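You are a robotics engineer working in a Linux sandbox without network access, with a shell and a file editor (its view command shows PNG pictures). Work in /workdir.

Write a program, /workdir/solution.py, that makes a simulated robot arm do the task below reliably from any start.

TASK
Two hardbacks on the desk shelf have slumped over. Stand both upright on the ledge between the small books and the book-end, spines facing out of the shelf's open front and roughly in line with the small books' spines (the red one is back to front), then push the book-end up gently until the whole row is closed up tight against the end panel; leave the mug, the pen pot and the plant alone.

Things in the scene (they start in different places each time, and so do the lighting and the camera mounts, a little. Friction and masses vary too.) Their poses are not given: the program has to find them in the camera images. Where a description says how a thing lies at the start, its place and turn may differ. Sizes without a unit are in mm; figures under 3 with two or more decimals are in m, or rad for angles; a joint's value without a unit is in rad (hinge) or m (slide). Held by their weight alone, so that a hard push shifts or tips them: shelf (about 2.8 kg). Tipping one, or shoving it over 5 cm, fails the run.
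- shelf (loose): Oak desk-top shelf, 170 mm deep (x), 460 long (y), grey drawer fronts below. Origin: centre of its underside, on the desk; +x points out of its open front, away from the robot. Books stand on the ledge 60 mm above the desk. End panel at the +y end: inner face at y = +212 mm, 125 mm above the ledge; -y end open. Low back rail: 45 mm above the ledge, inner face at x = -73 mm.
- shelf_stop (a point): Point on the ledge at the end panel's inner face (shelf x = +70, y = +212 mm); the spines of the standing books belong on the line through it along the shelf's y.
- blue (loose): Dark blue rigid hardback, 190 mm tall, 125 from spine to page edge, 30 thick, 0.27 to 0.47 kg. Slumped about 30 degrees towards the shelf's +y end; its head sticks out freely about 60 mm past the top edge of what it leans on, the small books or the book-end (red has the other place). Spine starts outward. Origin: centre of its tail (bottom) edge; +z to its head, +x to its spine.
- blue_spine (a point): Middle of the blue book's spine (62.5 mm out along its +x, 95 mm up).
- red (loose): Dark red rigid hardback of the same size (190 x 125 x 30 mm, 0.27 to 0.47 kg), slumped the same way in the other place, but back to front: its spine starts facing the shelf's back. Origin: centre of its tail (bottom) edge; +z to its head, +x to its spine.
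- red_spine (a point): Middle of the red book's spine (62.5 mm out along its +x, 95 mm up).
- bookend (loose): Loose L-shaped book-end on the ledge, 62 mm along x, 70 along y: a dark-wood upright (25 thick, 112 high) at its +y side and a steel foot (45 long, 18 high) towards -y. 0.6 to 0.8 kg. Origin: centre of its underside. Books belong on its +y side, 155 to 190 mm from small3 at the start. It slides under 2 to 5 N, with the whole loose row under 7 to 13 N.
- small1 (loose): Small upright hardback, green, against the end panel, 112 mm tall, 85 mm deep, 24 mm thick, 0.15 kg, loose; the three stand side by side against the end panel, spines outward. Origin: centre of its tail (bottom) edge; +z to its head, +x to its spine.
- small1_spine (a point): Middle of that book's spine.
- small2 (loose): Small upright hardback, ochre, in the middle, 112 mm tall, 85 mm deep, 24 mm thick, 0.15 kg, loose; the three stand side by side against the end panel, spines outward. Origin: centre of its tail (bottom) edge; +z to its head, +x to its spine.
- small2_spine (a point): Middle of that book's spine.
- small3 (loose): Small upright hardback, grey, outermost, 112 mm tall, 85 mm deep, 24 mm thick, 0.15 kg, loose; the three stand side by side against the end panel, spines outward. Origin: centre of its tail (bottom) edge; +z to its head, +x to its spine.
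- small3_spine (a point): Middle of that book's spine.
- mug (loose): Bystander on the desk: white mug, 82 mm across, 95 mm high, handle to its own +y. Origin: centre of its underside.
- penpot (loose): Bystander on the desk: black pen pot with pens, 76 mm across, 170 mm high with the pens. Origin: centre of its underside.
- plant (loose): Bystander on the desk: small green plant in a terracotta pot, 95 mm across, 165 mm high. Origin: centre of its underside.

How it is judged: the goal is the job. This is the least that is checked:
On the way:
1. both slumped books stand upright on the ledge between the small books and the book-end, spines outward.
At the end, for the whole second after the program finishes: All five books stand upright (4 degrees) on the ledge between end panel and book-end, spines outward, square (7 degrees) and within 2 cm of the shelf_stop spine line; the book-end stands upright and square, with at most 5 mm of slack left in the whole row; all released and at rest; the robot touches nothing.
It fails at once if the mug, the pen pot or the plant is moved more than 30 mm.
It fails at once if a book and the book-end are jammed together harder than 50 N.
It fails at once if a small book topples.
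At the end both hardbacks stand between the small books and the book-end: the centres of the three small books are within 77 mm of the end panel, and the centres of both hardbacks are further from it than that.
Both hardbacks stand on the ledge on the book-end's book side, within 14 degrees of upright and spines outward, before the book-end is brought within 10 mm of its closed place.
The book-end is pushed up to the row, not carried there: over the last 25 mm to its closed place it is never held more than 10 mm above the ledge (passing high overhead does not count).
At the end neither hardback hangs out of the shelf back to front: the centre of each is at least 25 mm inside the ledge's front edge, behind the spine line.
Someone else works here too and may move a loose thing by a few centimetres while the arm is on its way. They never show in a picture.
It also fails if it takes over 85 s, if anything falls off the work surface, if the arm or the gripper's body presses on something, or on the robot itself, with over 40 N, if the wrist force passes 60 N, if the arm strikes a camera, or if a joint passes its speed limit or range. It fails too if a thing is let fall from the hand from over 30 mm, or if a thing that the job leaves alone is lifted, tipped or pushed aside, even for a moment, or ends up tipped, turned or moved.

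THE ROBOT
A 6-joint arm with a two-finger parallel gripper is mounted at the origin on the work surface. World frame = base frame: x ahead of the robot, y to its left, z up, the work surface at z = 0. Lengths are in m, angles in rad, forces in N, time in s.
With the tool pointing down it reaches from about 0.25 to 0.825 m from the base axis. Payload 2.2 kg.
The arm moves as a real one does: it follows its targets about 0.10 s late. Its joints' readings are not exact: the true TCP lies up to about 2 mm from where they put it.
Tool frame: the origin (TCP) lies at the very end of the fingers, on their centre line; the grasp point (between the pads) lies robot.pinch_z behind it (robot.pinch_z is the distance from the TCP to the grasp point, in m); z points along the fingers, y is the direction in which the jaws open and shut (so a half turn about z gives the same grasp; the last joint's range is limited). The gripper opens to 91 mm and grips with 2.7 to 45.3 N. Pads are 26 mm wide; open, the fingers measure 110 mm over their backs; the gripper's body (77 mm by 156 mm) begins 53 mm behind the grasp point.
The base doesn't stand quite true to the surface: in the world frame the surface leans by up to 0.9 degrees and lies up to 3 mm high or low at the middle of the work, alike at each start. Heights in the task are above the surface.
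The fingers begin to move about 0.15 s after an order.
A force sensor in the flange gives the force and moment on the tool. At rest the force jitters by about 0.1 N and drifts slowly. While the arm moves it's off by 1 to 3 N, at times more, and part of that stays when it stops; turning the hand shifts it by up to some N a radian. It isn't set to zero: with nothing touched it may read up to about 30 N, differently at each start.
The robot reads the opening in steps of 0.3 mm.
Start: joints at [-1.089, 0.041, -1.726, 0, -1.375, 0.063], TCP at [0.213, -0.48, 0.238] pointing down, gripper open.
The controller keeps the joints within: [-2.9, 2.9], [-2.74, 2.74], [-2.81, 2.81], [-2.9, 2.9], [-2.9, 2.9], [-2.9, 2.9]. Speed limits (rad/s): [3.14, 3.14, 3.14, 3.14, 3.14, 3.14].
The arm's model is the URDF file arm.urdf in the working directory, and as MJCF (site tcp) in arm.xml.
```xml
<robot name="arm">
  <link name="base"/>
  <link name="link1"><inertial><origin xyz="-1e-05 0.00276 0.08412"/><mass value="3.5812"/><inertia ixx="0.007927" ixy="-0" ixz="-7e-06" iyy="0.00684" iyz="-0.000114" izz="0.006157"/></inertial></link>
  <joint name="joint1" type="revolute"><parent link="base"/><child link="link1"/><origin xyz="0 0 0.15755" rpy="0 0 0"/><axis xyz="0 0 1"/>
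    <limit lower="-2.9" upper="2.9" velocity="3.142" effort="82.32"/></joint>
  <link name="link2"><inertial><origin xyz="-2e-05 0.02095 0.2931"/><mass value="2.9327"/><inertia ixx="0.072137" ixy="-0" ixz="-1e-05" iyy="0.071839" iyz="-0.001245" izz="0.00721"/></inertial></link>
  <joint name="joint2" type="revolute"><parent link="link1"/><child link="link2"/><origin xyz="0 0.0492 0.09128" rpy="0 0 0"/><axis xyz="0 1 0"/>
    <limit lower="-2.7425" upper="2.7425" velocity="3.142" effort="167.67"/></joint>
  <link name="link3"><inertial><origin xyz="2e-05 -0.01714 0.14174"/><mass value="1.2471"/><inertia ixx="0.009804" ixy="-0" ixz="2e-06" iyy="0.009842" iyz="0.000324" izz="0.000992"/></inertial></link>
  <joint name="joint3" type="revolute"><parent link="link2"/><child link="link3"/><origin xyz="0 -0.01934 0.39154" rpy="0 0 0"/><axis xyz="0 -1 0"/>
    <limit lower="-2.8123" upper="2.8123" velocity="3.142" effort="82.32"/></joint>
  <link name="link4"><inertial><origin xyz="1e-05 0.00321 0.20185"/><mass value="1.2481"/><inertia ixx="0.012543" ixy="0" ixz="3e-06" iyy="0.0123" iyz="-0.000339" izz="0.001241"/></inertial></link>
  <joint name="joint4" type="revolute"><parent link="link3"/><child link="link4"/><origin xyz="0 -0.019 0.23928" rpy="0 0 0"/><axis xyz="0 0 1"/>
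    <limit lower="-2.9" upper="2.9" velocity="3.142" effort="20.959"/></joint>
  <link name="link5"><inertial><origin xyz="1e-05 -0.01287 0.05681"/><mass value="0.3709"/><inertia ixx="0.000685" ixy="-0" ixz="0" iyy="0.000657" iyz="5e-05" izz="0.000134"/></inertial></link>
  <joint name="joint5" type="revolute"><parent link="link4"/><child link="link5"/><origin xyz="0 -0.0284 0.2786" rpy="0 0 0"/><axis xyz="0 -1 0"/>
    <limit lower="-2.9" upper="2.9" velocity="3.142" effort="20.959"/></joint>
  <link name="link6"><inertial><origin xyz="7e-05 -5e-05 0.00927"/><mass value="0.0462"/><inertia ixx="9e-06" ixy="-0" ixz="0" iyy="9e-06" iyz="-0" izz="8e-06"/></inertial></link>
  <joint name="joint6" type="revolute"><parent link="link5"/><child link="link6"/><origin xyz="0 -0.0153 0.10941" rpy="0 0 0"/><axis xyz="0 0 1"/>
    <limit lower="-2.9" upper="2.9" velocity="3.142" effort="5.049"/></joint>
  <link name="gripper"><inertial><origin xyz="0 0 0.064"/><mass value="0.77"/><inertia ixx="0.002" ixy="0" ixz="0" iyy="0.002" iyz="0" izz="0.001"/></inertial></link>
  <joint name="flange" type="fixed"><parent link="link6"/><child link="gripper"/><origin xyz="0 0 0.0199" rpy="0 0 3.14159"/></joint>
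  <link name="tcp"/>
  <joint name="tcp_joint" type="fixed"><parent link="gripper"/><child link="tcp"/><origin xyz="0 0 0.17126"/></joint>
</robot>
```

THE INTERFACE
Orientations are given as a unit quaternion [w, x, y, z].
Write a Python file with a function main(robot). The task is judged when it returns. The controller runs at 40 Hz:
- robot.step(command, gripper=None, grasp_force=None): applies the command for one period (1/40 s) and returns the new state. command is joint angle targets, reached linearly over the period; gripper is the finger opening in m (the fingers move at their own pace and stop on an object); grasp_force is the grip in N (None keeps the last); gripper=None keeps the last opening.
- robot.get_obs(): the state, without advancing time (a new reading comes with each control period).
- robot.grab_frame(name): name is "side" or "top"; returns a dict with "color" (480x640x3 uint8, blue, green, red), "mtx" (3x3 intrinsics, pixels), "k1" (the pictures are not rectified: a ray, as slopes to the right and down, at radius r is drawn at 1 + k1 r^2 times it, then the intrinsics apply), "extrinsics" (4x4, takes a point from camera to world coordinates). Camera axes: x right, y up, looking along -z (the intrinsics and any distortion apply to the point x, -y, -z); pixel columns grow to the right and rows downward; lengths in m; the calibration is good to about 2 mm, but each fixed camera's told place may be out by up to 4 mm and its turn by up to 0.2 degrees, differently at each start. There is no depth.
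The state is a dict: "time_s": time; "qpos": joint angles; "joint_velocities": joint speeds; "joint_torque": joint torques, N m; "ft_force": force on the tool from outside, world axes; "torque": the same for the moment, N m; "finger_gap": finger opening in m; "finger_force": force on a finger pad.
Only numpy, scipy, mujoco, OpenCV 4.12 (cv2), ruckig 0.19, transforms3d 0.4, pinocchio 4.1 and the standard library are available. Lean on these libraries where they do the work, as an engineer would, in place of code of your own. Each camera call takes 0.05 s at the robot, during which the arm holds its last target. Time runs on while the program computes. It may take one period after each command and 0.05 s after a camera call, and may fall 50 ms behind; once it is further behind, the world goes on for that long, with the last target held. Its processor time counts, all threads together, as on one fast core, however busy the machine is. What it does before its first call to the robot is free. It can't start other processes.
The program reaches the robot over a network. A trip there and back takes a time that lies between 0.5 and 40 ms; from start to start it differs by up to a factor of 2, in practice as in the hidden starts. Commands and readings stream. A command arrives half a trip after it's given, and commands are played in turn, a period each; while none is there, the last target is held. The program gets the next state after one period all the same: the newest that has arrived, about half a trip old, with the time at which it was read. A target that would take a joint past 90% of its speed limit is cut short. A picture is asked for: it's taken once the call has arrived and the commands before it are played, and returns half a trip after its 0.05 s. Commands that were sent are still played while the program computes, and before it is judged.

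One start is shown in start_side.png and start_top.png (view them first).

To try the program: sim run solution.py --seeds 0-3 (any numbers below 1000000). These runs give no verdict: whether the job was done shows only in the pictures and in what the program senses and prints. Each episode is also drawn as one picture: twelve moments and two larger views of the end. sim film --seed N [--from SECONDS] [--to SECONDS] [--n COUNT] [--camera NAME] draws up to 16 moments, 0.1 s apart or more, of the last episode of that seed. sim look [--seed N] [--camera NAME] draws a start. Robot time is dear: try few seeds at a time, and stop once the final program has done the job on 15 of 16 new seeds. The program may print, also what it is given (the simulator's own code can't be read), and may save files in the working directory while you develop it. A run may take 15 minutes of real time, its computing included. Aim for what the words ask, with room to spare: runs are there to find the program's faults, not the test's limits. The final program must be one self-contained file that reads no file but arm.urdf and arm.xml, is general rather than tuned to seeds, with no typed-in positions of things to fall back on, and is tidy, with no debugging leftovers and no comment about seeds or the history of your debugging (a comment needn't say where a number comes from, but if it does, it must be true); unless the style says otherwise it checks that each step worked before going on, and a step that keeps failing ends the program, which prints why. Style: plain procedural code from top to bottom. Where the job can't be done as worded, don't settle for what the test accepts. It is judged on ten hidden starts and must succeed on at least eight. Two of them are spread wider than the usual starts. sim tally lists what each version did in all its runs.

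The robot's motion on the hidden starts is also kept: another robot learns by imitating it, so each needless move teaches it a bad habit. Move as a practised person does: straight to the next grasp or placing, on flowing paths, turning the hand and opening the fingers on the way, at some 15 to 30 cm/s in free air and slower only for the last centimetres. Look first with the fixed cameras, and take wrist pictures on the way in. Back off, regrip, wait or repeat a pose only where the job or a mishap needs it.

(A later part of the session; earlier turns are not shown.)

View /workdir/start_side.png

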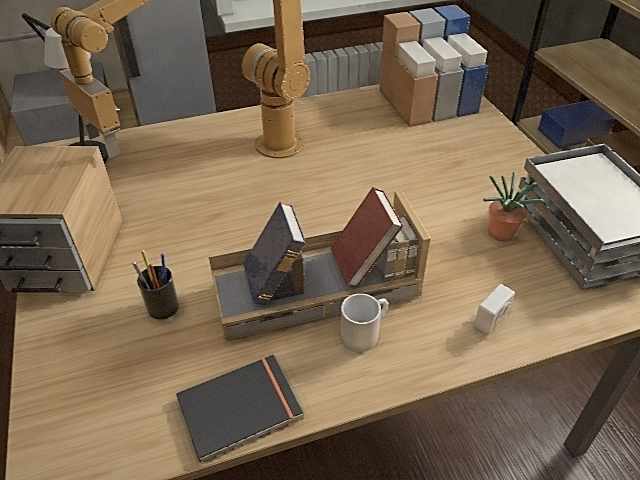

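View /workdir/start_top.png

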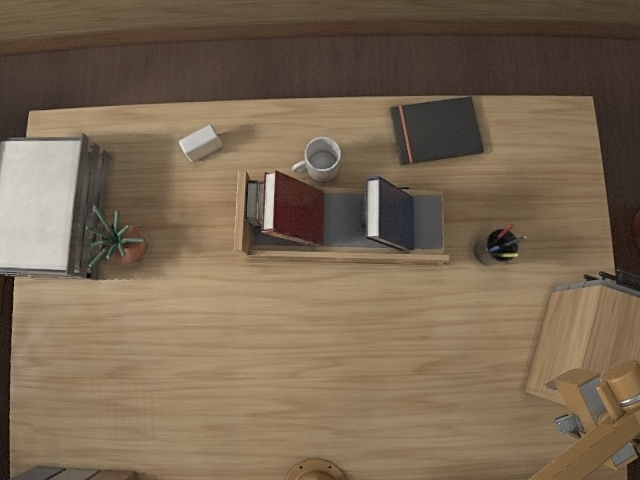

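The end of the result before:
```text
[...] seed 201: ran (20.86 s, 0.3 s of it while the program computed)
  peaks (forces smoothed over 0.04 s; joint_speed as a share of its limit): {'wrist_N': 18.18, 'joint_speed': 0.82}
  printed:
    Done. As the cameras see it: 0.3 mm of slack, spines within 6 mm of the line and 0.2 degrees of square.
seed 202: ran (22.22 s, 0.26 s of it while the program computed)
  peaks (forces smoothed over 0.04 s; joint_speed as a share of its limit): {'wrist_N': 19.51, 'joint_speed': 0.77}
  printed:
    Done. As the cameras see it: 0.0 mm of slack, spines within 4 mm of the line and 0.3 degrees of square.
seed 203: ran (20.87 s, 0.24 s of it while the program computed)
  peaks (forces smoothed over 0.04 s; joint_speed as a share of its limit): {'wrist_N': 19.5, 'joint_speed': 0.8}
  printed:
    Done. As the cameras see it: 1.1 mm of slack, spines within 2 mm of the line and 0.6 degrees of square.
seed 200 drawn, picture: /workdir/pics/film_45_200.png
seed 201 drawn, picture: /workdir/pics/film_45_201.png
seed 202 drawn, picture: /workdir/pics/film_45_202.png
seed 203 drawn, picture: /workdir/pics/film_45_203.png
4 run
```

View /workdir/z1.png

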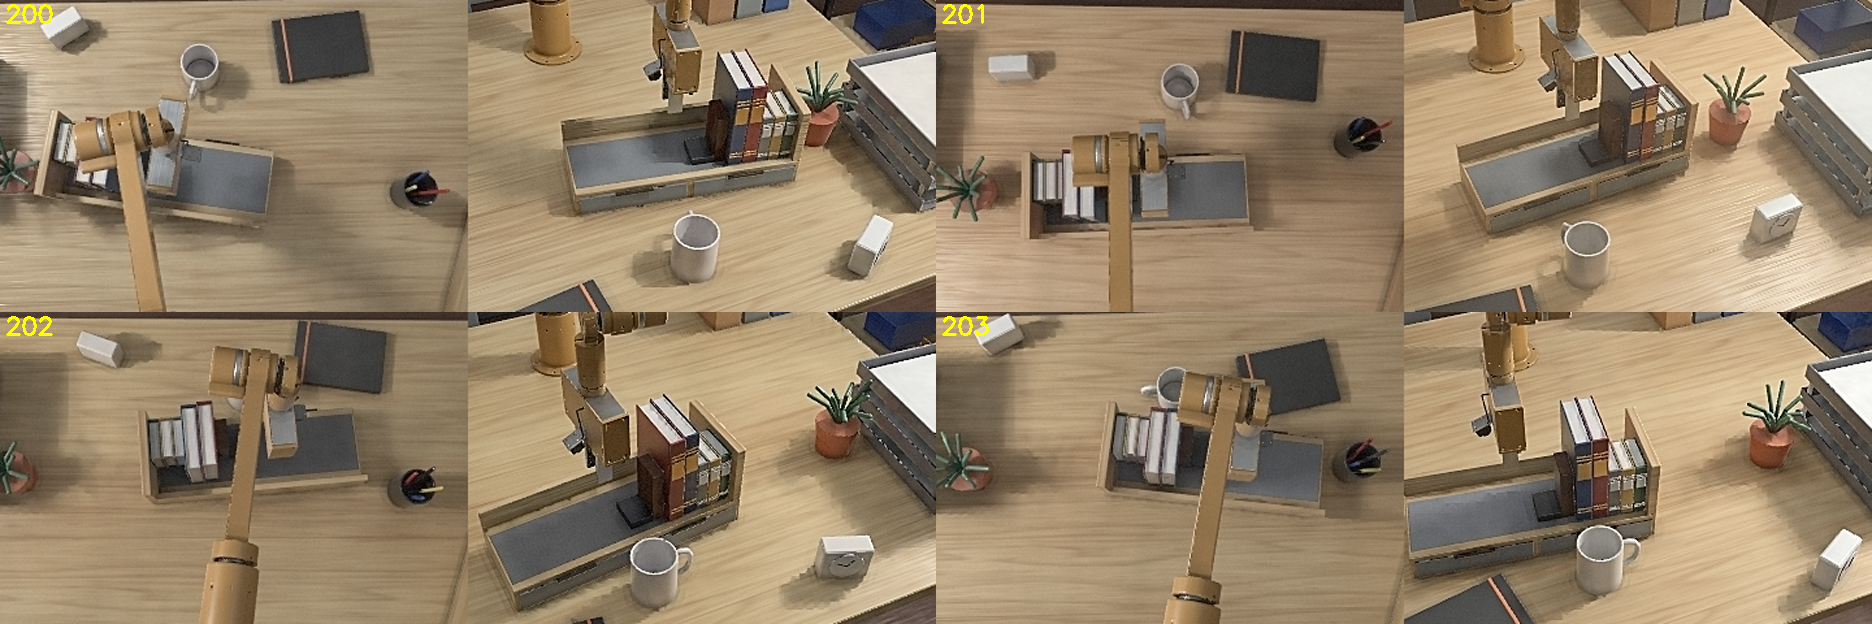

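```bash
cd /workdir; sed -n '1,60p;255,800p' solution.py
```

View /workdir/pics/film_45_202.png

```text
"""Stand two slumped hardbacks up on a desk shelf and close the row with the book-end.

Poses come from fitting the edges of box models to both fixed cameras, and are checked again
before each grasp and the push. Each book is taken by its head and set down by feel. The
book-end is pushed by its foot until the force shows that the row is closed.
"""
import cv2
import mujoco
import numpy as np
from scipy.spatial.transform import Rotation

cv2.setNumThreads(1)

# Sizes (m). Things on the shelf are described in the shelf's frame.
LEDGE = 0.060
PANEL_Y = 0.212
SPINE_X = 0.070
BOOK_H, BOOK_D, BOOK_T = 0.190, 0.125, 0.030
SMALL_H, SMALL_D, SMALL_ROW = 0.112, 0.085, 3 * 0.024
END_H, END_W, END_L, END_T, FOOT_H = 0.112, 0.062, 0.070, 0.025, 0.018
SLUMP = np.radians(30)
ROW_X = SPINE_X - BOOK_D / 2                    # centre of a hardback that is in line
SMALL_Y = PANEL_Y - SMALL_ROW                   # free face of the small books
CLOSED_Y = SMALL_Y - 2 * BOOK_T - END_L / 2     # centre of the book-end with the row closed
BOOKS = ("inner book", "outer book")            # slumped on the small books, and on the book-end
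INNER, OUTER = BOOKS

# Motion.
PERIOD = 0.025
FAST, NEAR, CREEP = 0.28, 0.13, 0.02            # m/s
TILT_RATE, SPIN_RATE = 0.9, 2.1                 # rad/s
JOINT6_RANGE, LEAST_ELBOW = 2.86, 0.5           # rad
STANDOFF = 0.05                                 # fingertips to a book's head, for the last look
CARRY_LIFT = END_H + 0.024                      # a carried book's tail above the ledge
HOVER = END_H + 0.03                            # fingertips above the ledge, to see the book-end
HALF_PAD = 0.013
OPEN, EASED, PUSHING = 0.064, 0.042, 0.032      # finger openings
GRIP, TOUCH, SQUEEZE = 35.0, 5.5, 17.5          # N
TRIES = 3

# Solid parts of each thing, as (lowest corner, highest corner).
BOOK_BOX = ((-BOOK_D / 2, -BOOK_T / 2, 0), (BOOK_D / 2, BOOK_T / 2, BOOK_H))
BOXES = {
    "shelf": [((-0.085, -0.230, 0), (0.085, 0.230, LEDGE)),
              ((-0.085, PANEL_Y, LEDGE), (0.085, 0.230, LEDGE + 0.125)),
              ((-0.085, -0.230, LEDGE), (-0.073, PANEL_Y, LEDGE + 0.045)),
              ((SPINE_X - SMALL_D, SMALL_Y, LEDGE), (SPINE_X, PANEL_Y, LEDGE + SMALL_H))],
    "book-end": [((-END_W / 2, END_L / 2 - END_T, 0), (END_W / 2, END_L / 2, END_H)),
                 ((-END_W / 2, -END_L / 2, 0), (END_W / 2, END_L / 2 - END_T, FOOT_H))],
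    INNER: [BOOK_BOX],
    OUTER: [BOOK_BOX],
}

# Colours (blue, green, red): the desk's, and the changes on crossing an edge inwards.
OAK = (110, 142, 172)
ANY, WHITER, GREYER, DARKER = (0, 0, 0), (0.6, 0.4, 0.2), (1.2, 0.3, -1.8), (-1.1, -0.7, -0.1)


class Failure(Exception):
    """The job cannot go on."""
        blocks, support = [], {}
        for name in (key for key in free if key in BOXES):
            T = world_pose(scene, name)
            moves = {starts[key] + i: (world_pose({**scene, key: scene[key] + nudge}, name) - T) / 1e-5
                     for key in free if key in ("desk", "shelf", name)
                     for i, nudge in enumerate(1e-5 * np.eye(len(scene[key])))}
            on_edge = []
            for view in views:
                points, gain, offset, weight = match_edges(view, scene, name, span)
                J = np.zeros((len(points), len(expected)))
                for column, dT in moves.items():
                    J[:, column] = (gain * apply(dT, points)).sum(axis=1)
                if view["name"] in free:
                    J[:, starts[view["name"]] + np.arange(3)] = -gain
                blocks.append((J, offset, weight))
                on_edge.extend((weight > 0.1) & (abs(offset) < 1.2))
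            support[name] = sum(on_edge) / max(len(on_edge), 20)
        J, offsets, weights = (np.concatenate(part) for part in zip(*blocks))
        now = np.concatenate([scene[key] for key in free])
        step = np.zeros(len(now))
        for scale in (span, span / 2, span / 3, span / 3):
            w = 0.3 * weights / (1 + ((offsets - J @ step) / scale) ** 2)
            step = np.linalg.solve((J.T * w) @ J + np.diag(stiffness),
                                   (J.T * w) @ offsets + stiffness * (expected - now))
        for key in free:
            scene[key] = scene[key] + step[starts[key] + np.arange(len(scene[key]))]
    return support


def loose(scene, *names):
    """Weak priors that let the named things go wherever their edges are."""
    spread = np.array([0.02, 0.02, 0.1, 0.1])
    return {name: (scene[name], spread[:len(scene[name])]) for name in names}


def shift_scores(scene, views, name, shifts):
    """Mean edge strength under a thing's edges, for each (x, y) shift of the thing."""
    axes = np.eye(3)[:, :2] if name == "shelf" else world_pose(scene, "shelf")[:3, :2]
    score, count = np.zeros(len(shifts)), 10
    for view in views:
        rows, pixels, normals, flow = (a[::2] for a in visible_edges(view, scene, name))
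        if len(rows):
            spots = (pixels[:, None] + shifts @ (flow @ axes).transpose(0, 2, 1)).astype(np.float32)
            across = 1.3 * normals[:, None].astype(np.float32)
            strength = edge_strength(sample(view, spots + across) - sample(view, spots - across), rows)
            score += (strength / (strength + 25)).sum(axis=0)
            count += len(rows)
    return score / count


def slumped(scene, name):
    return name in BOOKS and scene[name][3] > SLUMP / 2


def has_room(scene, name, x, y):
    """Whether a thing could be at (x, y): on the ledge, and not inside a hardback."""
    if name == "shelf":
        return True
    if name in BOOKS:
        return abs(y - scene[OUTER if name == INNER else INNER][1]) > 0.7 * BOOK_T
    clear = slumped(scene, OUTER) | (y + END_L / 2 < scene[OUTER][1] - BOOK_T / 2 + 0.007)
    return clear & (x > -0.045) & (x < SPINE_X)


def search(scene, views, name, reach, turns=(0,), leans=(0,)):
    """Places where a thing's edges fit well, best first: within `reach` along x and y, and
    over the given turns and changes of lean about its head (degrees)."""
    ticks = [np.arange(-round(r / 0.003), round(r / 0.003) + 1) * 0.003 for r in reach]
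    shifts = np.stack(np.meshgrid(*ticks), axis=2).reshape(-1, 2)
    found = []
    for turn in np.radians(turns):
        for lean in np.radians(leans):
            trial = scene[name] + np.array([0, -0.85 * BOOK_H * lean, turn, lean])[:len(scene[name])]
            score = shift_scores({**scene, name: trial}, views, name, shifts)
            score *= has_room(scene, name, *(trial[:2] + shifts).T)
            for _ in range(2):
                shift = shifts[score.argmax()]
                found.append((score.max(), np.r_[trial[:2] + shift, trial[2:]]))
                score[np.linalg.norm(shifts - shift, axis=1) < 0.01] = 0
    return [place for _, place in sorted(found, key=lambda item: -item[0])]


def find_heads(view, scene):
    """World (x, y, yaw) of the two slumped books' white page blocks, the inner one first."""
    cell, height = 0.003, LEDGE + BOOK_H * np.cos(SLUMP) + BOOK_T / 2 * np.sin(SLUMP)
    x, y = np.mgrid[0.2:0.9:cell, -0.5:0.55:cell]
    blue, green, red = cv2.split(sample(view, project(view, scene, np.dstack([x, y, 0 * x + height]))))
    white_and_light = cv2.merge([2 * np.minimum(blue, red) - np.maximum(blue, red), green])
    size, found = x.shape[::-1], []
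    for yaw in range(-36, 37, 4):
        turn = cv2.getRotationMatrix2D((size[0] / 2, size[1] / 2), yaw, 1)
        turned = cv2.warpAffine(white_and_light, turn, size, borderMode=cv2.BORDER_REPLICATE,
                                flags=cv2.WARP_INVERSE_MAP | cv2.INTER_LINEAR)
        # A white strip, with the dark cover on its -y side and no more white on its +y side.
        strips = cv2.blur(turned, (5, 39))
        score = strips[:, 8:-6, 0] - np.maximum(strips[:, :-14, 1], strips[:, 14:, 0])
        for _ in range(3):
            _, value, _, (j, i) = cv2.minMaxLoc(score)
            score[max(i - 30, 0):i + 30, max(j - 20, 0):j + 20] = -255
            column, row = turn @ (j + 8, i, 1)
            found.append((value, np.array([x[0, 0] + row * cell, y[0, 0] + column * cell, np.radians(yaw)])))
    pairs = []
    for value_a, a in found:
        for value_b, b in found:
            dx, dy, twist = a - b
            if 0.13 < np.hypot(dx, dy) < 0.29 and abs(twist) < 0.25 and abs(np.arctan2(-dx, dy) - a[2]) < 0.35:
                pairs.append((value_a + value_b, (a, b)))
    if not pairs:
        raise Failure("the two slumped books are not to be seen")
    return max(pairs, key=lambda pair: pair[0])[1]


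def put_books(scene, heads):
    """Set the slumped books in the shelf's frame from their heads, and the book-end under one."""
    to_shelf, overhang = np.linalg.inv(world_pose(scene, "shelf")), BOOK_H * np.sin(SLUMP)
    for name, head in zip(BOOKS, heads):
        x, y, _ = apply(to_shelf, (*head[:2], 0))
        yaw = head[2] - scene["shelf"][2]
        scene[name] = np.array([x + overhang * np.sin(yaw), y - overhang * np.cos(yaw), yaw, SLUMP])
    put_bookend(scene, scene[OUTER][0])


def put_bookend(scene, x):
    """The book-end is mostly hidden at first, but the outer book rests on its top edge."""
    _, y, _, lean = scene[OUTER]
    rests_at = y + BOOK_T / 2 * np.cos(lean) + END_H * np.tan(lean)
    scene["book-end"] = np.array([x, rests_at + END_T - END_L / 2, 0.0])


def redness(scene, views, name):
    """Red less blue on the upper cover of a slumped book."""
    x, z = np.mgrid[-0.04:0.041:0.01, 0.03:0.16:0.01]
    cover = apply(world_pose(scene, name), np.dstack([x, 0 * x - BOOK_T / 2, z]))
    colours = np.array([sample(view, project(view, scene, cover)) for view in views])
    return np.median(colours[..., 2] - colours[..., 0])


def survey(views):
    """Find everything from scratch, and the small errors in the cameras' places."""
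    scene = {"desk": np.zeros(3), "side": np.zeros(3), "top": np.zeros(3)}
    heads = find_heads(views[1], scene)
    yaw = (heads[0][2] + heads[1][2]) / 2
    head_y = SMALL_Y - SMALL_H * np.tan(SLUMP) - BOOK_T / 2 * np.cos(SLUMP) + BOOK_H * np.sin(SLUMP)
    scene["shelf"] = np.r_[heads[0][:2] - head_y * np.array([-np.sin(yaw), np.cos(yaw)]), yaw]
    put_books(scene, heads)
    scene["shelf"] = search(scene, views, "shelf", (0.039, 0.039), np.arange(-7.5, 8, 1.5))[0]
    put_books(scene, heads)
    mounts = {"desk": (np.zeros(3), np.array([0.002, 0.008, 0.008])),
              "side": (np.zeros(3), np.full(3, 0.003)), "top": (np.zeros(3), np.full(3, 0.003))}
    support = fit(scene, views, {**mounts, **loose(scene, "shelf", *BOOKS)}, (5, 4, 3, 3, 2, 2))
    for name, share in support.items():
        if share < 0.5:
            raise Failure(f"the {name} cannot be made out")
    put_bookend(scene, scene[OUTER][0])
    scene["book-end"] = search(scene, views, "book-end", (0.048, 0))[0]
    scene["reversed"] = max(BOOKS, key=lambda name: redness(scene, views, name))
    return scene


def refit(scene, views, name, place):
    """Fit one thing, starting from `place`. Returns (score, support, fitted place)."""
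    trial = {**scene, name: place}
    support = fit(trial, views, loose(trial, name))[name]
    return shift_scores(trial, views, name, np.zeros((1, 2)))[0], support, trial[name]


def update(scene, views, names, enough=0.75):
    """Refit the named things, and search around for any with less than `enough` support."""
    for name in names:
        if name == "book-end" and slumped(scene, OUTER) and scene[OUTER][1] < scene[name][1]:
            put_bookend(scene, scene[name][0])
            continue
        score, support, place = refit(scene, views, name, scene[name])
        score *= 1.1 if support > 0.6 else 1.0      # a fair fit only yields to a clearly better one
        if support < enough:
            turns = range(-12, 13, 3 if name == "shelf" else 6)
            leans = range(-12, 13, 4) if slumped(scene, name) else (0,)
            for rival in search(scene, views, name, (0.06, 0.06), turns, leans)[:5]:
                if support < 0.6 or np.linalg.norm(rival[:2] - place[:2]) > 0.004:
                    result = refit(scene, views, name, rival)
                    if result[0] > score:
                        score, support, place = result
        if support < 0.45:
            raise Failure(f"the {name} cannot be made out")
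        scene[name] = place


# ---------------------------------------------------------------- moving
# The hand's coordinates are the grasp point (x, y, z), the roll, pitch and yaw of a frame
# whose z runs up the held book, and the slant of the fingers within the book's plane.

def hand_at(T, half_turns=0, slant=0.0):
    angles = Rotation.from_matrix(T[:3, :3]).as_euler("XYZ")
    return np.r_[T[:3, 3], angles + (0, 0, np.pi * half_turns), slant]


def shelf_hand(scene, position, yaw=0.0, lean=0.0, half_turns=0, slant=0.0):
    """The hand at a place in the shelf's frame, its height taken from the ledge."""
    T = pose(np.add(position, (0, 0, LEDGE)), (0, 0, yaw)) @ pose(turn=(-lean, 0, 0))
    return hand_at(world_pose(scene, "shelf") @ T, half_turns, slant)


def raised(hand, height):
    return hand + np.r_[0, 0, height, 0, 0, 0, 0]


def partway(start, end, share, z):
    """A waypoint this share of the way from one hand to another, at height z."""
    hand = start + share * (end - start)
    return raised(hand, z - hand[2])


def solve_joints(hand, joints, pinch):
    """Inverse kinematics by Newton steps from nearby joint angles; None if out of reach."""
    R = Rotation.from_euler("XYZ", hand[3:6]).as_matrix() @ pose(turn=(0, hand[6], 0))[:3, :3] * (1, -1, -1)
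    target, joints, J = hand[:3] + pinch * R[:, 2], joints.copy(), np.zeros((6, 6))
    for _ in range(40):
        DATA.qpos[:] = joints
        mujoco.mj_kinematics(MODEL, DATA)
        twist = cv2.Rodrigues(R @ DATA.site_xmat[0].reshape(3, 3).T)[0].ravel()
        error = np.r_[target - DATA.site_xpos[0], twist]
        if abs(error).max() < 2e-5:
            return joints
        mujoco.mj_comPos(MODEL, DATA)
        mujoco.mj_jacSite(MODEL, DATA, J[:3], J[3:], 0)
        step = np.linalg.solve(J.T @ J + 1e-6 * np.eye(6), J.T @ error)
        joints += step / max(1, abs(step).max() / 0.4)
    return None


def wake(robot):
    """The arm's state: its last reading, joint targets and hand coordinates, and how far
    the hand must rise to be clear of what it last let go of."""
    state = robot.get_obs()
    DATA.qpos[:] = state["qpos"]
    mujoco.mj_kinematics(MODEL, DATA)
    T = pose(DATA.site_xpos[0])
    T[:3, :3] = DATA.site_xmat[0].reshape(3, 3) * (1, -1, -1)
    return {"state": state, "joints": np.array(state["qpos"]), "rise": 0.0,
            "hand": hand_at(T @ pose((0, 0, robot.pinch_z)))}


def command(robot, arm, hand, gripper=None):
    """One control period towards the hand coordinates. Returns the force on the tool."""
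    joints = solve_joints(hand, arm["joints"], robot.pinch_z)
    if joints is None:
        raise Failure("the shelf is out of the arm's reach")
    arm.update(hand=hand, joints=joints, state=robot.step(joints.clip(-2.88, 2.88), gripper, GRIP))
    return np.array(arm["state"]["ft_force"])


def flowing_path(start, legs, blend=0.45):
    """Hand coordinates for each period along (waypoint, speed) legs. Averaging over `blend`
    seconds rounds the corners and eases the start and the stop."""
    points = np.array([start] + [point for point, _ in legs])
    spans = [max(np.linalg.norm(d[:3]) / speed, np.linalg.norm(d[[3, 4, 6]]) / TILT_RATE,
                 abs(d[5]) / SPIN_RATE, 1e-3) for d, (_, speed) in zip(np.diff(points, axis=0), legs)]
    times = np.r_[0, np.cumsum(spans)]
    window = np.hanning(round(blend / PERIOD) + 2)[1:-1]
    ticks = np.arange(2 - len(window), np.ceil(times[-1] / PERIOD) + len(window)) * PERIOD
    return np.column_stack([np.convolve(np.interp(ticks, times, column), window / window.sum(), "valid")
                            for column in points.T])


def bumped(forces, limit):
    """The sensor's offset shifts as the hand turns, so only a sudden change counts."""
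    return len(forces) > 4 and np.linalg.norm(forces[-1] - np.mean(forces[-10:-3], axis=0)) > limit


def recoil(robot, arm, travelled):
    """Go back along the last part of a path, to take the load off what was hit."""
    for hand in travelled[::-2][:7]:
        command(robot, arm, hand)


def follow(robot, arm, path, openings, limit):
    """Follow a path with a finger opening for each period. Returns False after a bump."""
    forces = []
    for i, (hand, opening) in enumerate(zip(path, openings)):
        forces.append(command(robot, arm, hand, opening))
        if bumped(forces, limit):
            recoil(robot, arm, path[:i + 1])
            return False
    return True


def travel(robot, arm, legs, opening):
    """Move the empty hand: first straight up if it is still round a book, then along the
    legs, setting the fingers on the way. Returns False after a bump."""
    start, rise = arm["hand"], arm["rise"]
    way_out = [(raised(start, rise / 2), NEAR), (raised(start, rise), FAST)] if rise else []
    path = flowing_path(start, way_out + legs)
    free = np.maximum.accumulate(path[:, 2]) >= start[2] + 0.6 * rise - 1e-6
    arrived = follow(robot, arm, path, np.where(free, opening, None), 15)
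    arm["rise"] = 0.0 if arrived else 0.05
    return arrived


def work_fingers(robot, arm, opening, done):
    """Hold the arm still and move the fingers until `done(state)`. Returns whether it was."""
    for _ in range(round(1.2 / PERIOD)):
        command(robot, arm, arm["hand"], opening)
        if done(arm["state"]):
            return True
    return False


# ---------------------------------------------------------------- the books

def stands(scene, name):
    """Whether a book is upright, in line and spine out on the book side of the book-end."""
    x, y, yaw, lean = scene[name]
    return (abs(lean) < np.radians(6) and abs(yaw) < np.radians(14) and abs(x - ROW_X) < 0.014
            and y > scene["book-end"][1] and scene["reversed"] != name)


def finger_room(scene, name):
    """The widest opening that keeps the fingers off the other hardback."""
    heads = [scene[book][1] + BOOK_H * np.sin(scene[book][3]) for book in BOOKS]
    gap = abs(heads[0] - heads[1]) - BOOK_T
    if gap < 0.015:
        raise Failure(f"the {name} is out of place, with no room for a finger beside it")
    return min(OPEN, BOOK_T + 2 * (gap - 0.012))


def pick_hand(scene, name, grasp, back=0.0):
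    """The hand on a book's head, or `back` short of that. A leaning book is taken a little
    off centre, so that the jaws lift it off its support and do not press it down."""
    aside = -0.01 * np.sin(scene[name][3])
    T = world_pose(scene, name) @ pose((0, aside, grasp["height"] + back))
    return hand_at(T, grasp["pick_turns"], grasp["slant"])


def place_hand(scene, grasp, lift=0.0, aside=0.0):
    """The hand with the book standing in its place, or lifted and moved along from there."""
    position = (ROW_X, grasp["y"] + aside, grasp["height"] + lift)
    return shelf_hand(scene, position, grasp["skew"], 0.0, grasp["place_turns"], grasp["slant"])


def standoff(robot, grasp):
    return BOOK_H - grasp["height"] + robot.pinch_z + STANDOFF


def grasp_options(robot, arm, scene, name):
    """Ways to take a book and set it down within the last joint's range, with their costs.
    A half turn nearly uses up that range, so the fingers may have to slant, or the book be
    set down nearer the book-end or a little askew (the push squares it)."""
    def joint6(hand):
        joints = solve_joints(hand, np.r_[scene["shelf"][2], arm["joints"][1:5], 0], robot.pinch_z)
        return np.nan if joints is None or abs(joints[2]) < LEAST_ELBOW else joints[5]

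    # The grasp is as deep as keeps the lower fingertip above what the book leans on.
    lean = abs(scene[name][3])
    lowest = (SMALL_H + 0.008 + 0.022 * np.sin(lean)) / np.cos(lean) + robot.pinch_z
    height = np.clip(lowest, BOOK_H - 0.022, BOOK_H - 0.005)
    # The inner book goes a little clear of the small books; the outer leaves a finger's room.
    places = [SMALL_Y - 0.012 - BOOK_T / 2]
    if name == OUTER:
        if stands(scene, INNER):
            places = [min(places[0], scene[INNER][1] + 0.005)]
        nearest = places[0] - BOOK_T - 0.023
        farthest = scene["book-end"][1] + END_L / 2 + 0.024 + BOOK_T / 2
        places = np.linspace(nearest, min(nearest, farthest), 3)
    reverse = scene["reversed"] == name
    turns = ((1, 0), (-1, 0), (0, 1), (0, -1)) if reverse else ((0, 0), (1, 1), (-1, -1))

    options = []
    for slant in np.radians((0, -12, 12, -24, 24)):
        plain = {"height": height, "slant": slant, "skew": 0.0, "pick_turns": 0, "place_turns": 0}
        picks = np.array([joint6(pick_hand(scene, name, plain, back)) for back in (0, standoff(robot, plain))])
        for y in places:
            # Turning the book round reverses the slant of the fingers.
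            place = joint6(place_hand(scene, dict(plain, y=y, slant=-slant if reverse else slant)))
            for pick_turns, place_turns in turns:
                first, last = picks - np.pi * pick_turns, place - np.pi * place_turns
                skew = last - np.clip(last, -JOINT6_RANGE, JOINT6_RANGE)
                if abs(first).max() < JOINT6_RANGE and abs(skew) < np.radians(12):
                    options.append({"height": height, "slant": slant * (-1) ** pick_turns, "y": y, "skew": skew,
                                    "pick_turns": pick_turns, "place_turns": place_turns,
                                    "first": first[0], "last": last,
                                    "cost": 15 * abs(slant) + 60 * (places[0] - y) + 100 * abs(skew)})
            if any(option["cost"] == 0 for option in options):
                return options
    if not options:
        raise Failure(f"the arm has no way to take the {name} and set it down")
    return options


def choose_grasp(robot, arm, scene, name):
    """The cheapest way with a book, counting the hand's turning before it and after it."""
    later = grasp_options(robot, arm, scene, OUTER) if name == INNER and not stands(scene, OUTER) else []

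    def cost(grasp):
        onward = min((other["cost"] + abs(other["first"] - grasp["last"]) for other in later), default=0)
        return grasp["cost"] + 0.4 * abs(grasp["first"] - arm["joints"][5]) + onward

    return min(grasp_options(robot, arm, scene, name), key=cost)


def take_book(robot, arm, scene, name, grasp):
    """Slide the fingers over the book's head and close them. Returns what went wrong, if anything."""
    opening, back = finger_room(scene, name), standoff(robot, grasp)
    target = pick_hand(scene, name, grasp)
    legs = [(pick_hand(scene, name, grasp, back), FAST),
            (pick_hand(scene, name, grasp, back - STANDOFF + 0.01), 1.3 * NEAR), (target, NEAR)]
    path = flowing_path(arm["hand"], legs, 0.3)
    closing = np.linalg.norm(path[:, :3] - target[:3], axis=1) < 0.0005
    if not follow(robot, arm, path, np.where(closing, 0.0, opening), 9):
        trouble = "the fingers hit something on the way to the book"
    elif (work_fingers(robot, arm, 0.0, lambda state: state["finger_force"] > 0.7 * GRIP)
          and abs(arm["state"]["finger_gap"] - BOOK_T) < 0.004):
        return None
    else:
        trouble = "the fingers did not close on the book"
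    work_fingers(robot, arm, opening, lambda state: state["finger_gap"] > opening - 0.003)
    travel(robot, arm, [(legs[0][0], NEAR)], opening)
    return trouble


def carry_legs(scene, name, grasp):
    """From the grasp to above the book's place. The book is righted as it rises, and goes
    higher than its neighbours only to pass the book-end or to be turned round."""
    to_shelf = np.linalg.inv(world_pose(scene, "shelf"))
    x, y, z = apply(to_shelf, pick_hand(scene, name, grasp)[:3]) - (0, 0, LEDGE)
    _, tail_y, yaw, lean = scene[name]
    turn = grasp["place_turns"] - grasp["pick_turns"]
    high = grasp["height"] + CARRY_LIFT - 0.006

    def via(y, z, lean, share_of_turn):
        half_turns = grasp["pick_turns"] + share_of_turn * turn
        return shelf_hand(scene, (max(x, ROW_X), y, z), yaw, lean, half_turns, grasp["slant"])

    legs = [(via(y - 0.01 * np.sin(lean), z + 0.014, lean, 0.005), 0.08)]
    if tail_y < scene["book-end"][1]:
        aside = min(0, scene[INNER][1] - 0.07 - grasp["y"])     # room to turn beside the inner book
        legs += [(via(y - 0.015 * abs(turn), high, lean / 2, 0.09), FAST),
                 (place_hand(scene, grasp, CARRY_LIFT, aside), FAST)]
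    elif turn:
        legs += [(via(grasp["y"] - 0.03, high, lean / 3, 0.12), FAST),
                 (place_hand(scene, grasp, CARRY_LIFT, -0.015), FAST)]
    return legs


def lower_book(robot, arm, scene, grasp, legs):
    """Carry the book along the legs and lower it into its place. Returns whether it was felt
    to meet the ledge there."""
    path = flowing_path(arm["hand"], legs + [(place_hand(scene, grasp, 0.022), 0.8 * FAST),
                                             (place_hand(scene, grasp, 0.006), 0.06),
                                             (place_hand(scene, grasp, -0.012), CREEP)])
    feeling = np.flatnonzero(path[:, 2] > place_hand(scene, grasp, 0.009)[2])[-1]
    forces = []
    for i, hand in enumerate(path):
        forces.append(command(robot, arm, hand))
        if arm["state"]["finger_gap"] < BOOK_T - 0.008:
            raise Failure("the book slipped out of the fingers")
        if i > feeling and forces[-1][2] - np.median(forces[max(feeling - 5, 0):feeling + 1], axis=0)[2] > TOUCH:
            return True
        if bumped(forces, 15):
            recoil(robot, arm, path[:i + 1])
            break
    return False


def stand_book(robot, arm, scene, name):
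    """Stand one hardback in its place. Returns what went wrong, if anything."""
    other = OUTER if name == INNER else INNER
    grasp = choose_grasp(robot, arm, scene, name)
    above = pick_hand(scene, name, grasp, standoff(robot, grasp))
    legs = [(above, FAST)]
    if np.linalg.norm(above[:2] - arm["hand"][:2]) > 0.03:
        legs.insert(0, (partway(arm["hand"], above, 0.5, above[2] + 0.025), FAST))
    if not travel(robot, arm, legs, finger_room(scene, name)):
        return "the hand hit something on its way"

    update(scene, take_views(robot), ("shelf", name, "book-end", other))
    if next_step(scene) != name:
        return None
    grasp = choose_grasp(robot, arm, scene, name)
    trouble = take_book(robot, arm, scene, name, grasp)
    if trouble:
        return trouble

    legs = carry_legs(scene, name, grasp)
    for _ in range(TRIES):
        if lower_book(robot, arm, scene, grasp, legs):
            break
        clear = place_hand(scene, grasp, CARRY_LIFT)[2] - arm["hand"][2]
        for hand in flowing_path(arm["hand"], [(raised(arm["hand"], clear), NEAR)]):
            command(robot, arm, hand)
        update(scene, take_views(robot), ("shelf",))
        legs = [(place_hand(scene, grasp, CARRY_LIFT), NEAR)]
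    else:
        raise Failure(f"the {name} does not come down onto the ledge")
    if not work_fingers(robot, arm, EASED, lambda state: state["finger_gap"] > BOOK_T + 0.004):
        raise Failure(f"the fingers do not let go of the {name}")
    arm["rise"] = 0.07
    scene[name] = np.array([ROW_X, grasp["y"], grasp["skew"], 0.0])
    if scene["reversed"] == name:
        scene["reversed"] = None
    return None


# ---------------------------------------------------------------- the book-end

def row_closed(scene):
    _, y, yaw = scene["book-end"]
    return (y > CLOSED_Y - 0.004 and abs(yaw) < np.radians(6)
            and all((abs(scene[name][2:]) < np.radians((4, 3.5))).all() for name in BOOKS))


def push_hand(robot, scene, x, y, tips):
    """Both fingers side by side against the foot of a book-end at (x, y), their tips this high
    above the ledge. The bracket on the hand's side points away from the books."""
    return shelf_hand(scene, (x, y - END_L / 2 - HALF_PAD, tips + robot.pinch_z), np.pi / 2)


def push_bookend(robot, arm, scene):
    """Push the book-end along by its foot, low down so that it cannot tip, until the row
    resists. Returns what went wrong, if anything."""
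    x, y, yaw = scene["book-end"]
    behind, tips = y - 0.014 - END_W / 2 * abs(np.sin(yaw)), 0.008
    slowing = max(CLOSED_Y - 0.007, y)
    meeting = np.clip(scene[OUTER][1] - BOOK_T / 2 - END_L / 2, y, slowing)
    # Until it meets a book it is steered to cover the book's middle, or it would turn the book.
    steer = np.clip(x, ROW_X - 0.018, ROW_X + 0.018) - x
    aim = x + np.clip(steer, -0.25 * (meeting - y), 0.25 * (meeting - y))
    way = [(x, behind, 0.05, FAST), (x, behind, 0.02, NEAR), (x, behind + 0.004, tips, 0.06), (x, y, tips, 0.05),
           (aim, meeting, tips, 0.08), (aim, slowing, tips, 0.06), (aim, CLOSED_Y + 0.014, tips, CREEP)]
    path = flowing_path(arm["hand"], [(push_hand(robot, scene, *at), speed) for *at, speed in way], 0.3)
    along = world_pose(scene, "shelf")[:3, 1]
    forces, relief = [], 0.0
    for i, hand in enumerate(path):
        forces.append(command(robot, arm, raised(hand, relief)))
        load = forces[-1] - np.median(forces[:12], axis=0)
        push, press = -load @ along, load[2]
        if press > 10 + max(push, 0):
            recoil(robot, arm, path[:i + 1])
            return "the fingers came down on something"
        if push > SQUEEZE:
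            break
        # Pressing the foot down would add to its friction, so the fingertips give upwards.
        relief = min(relief + 1e-4 * np.clip(press - 2.5, 0, 3), 0.003)
    return None


def close_row(robot, arm, scene):
```

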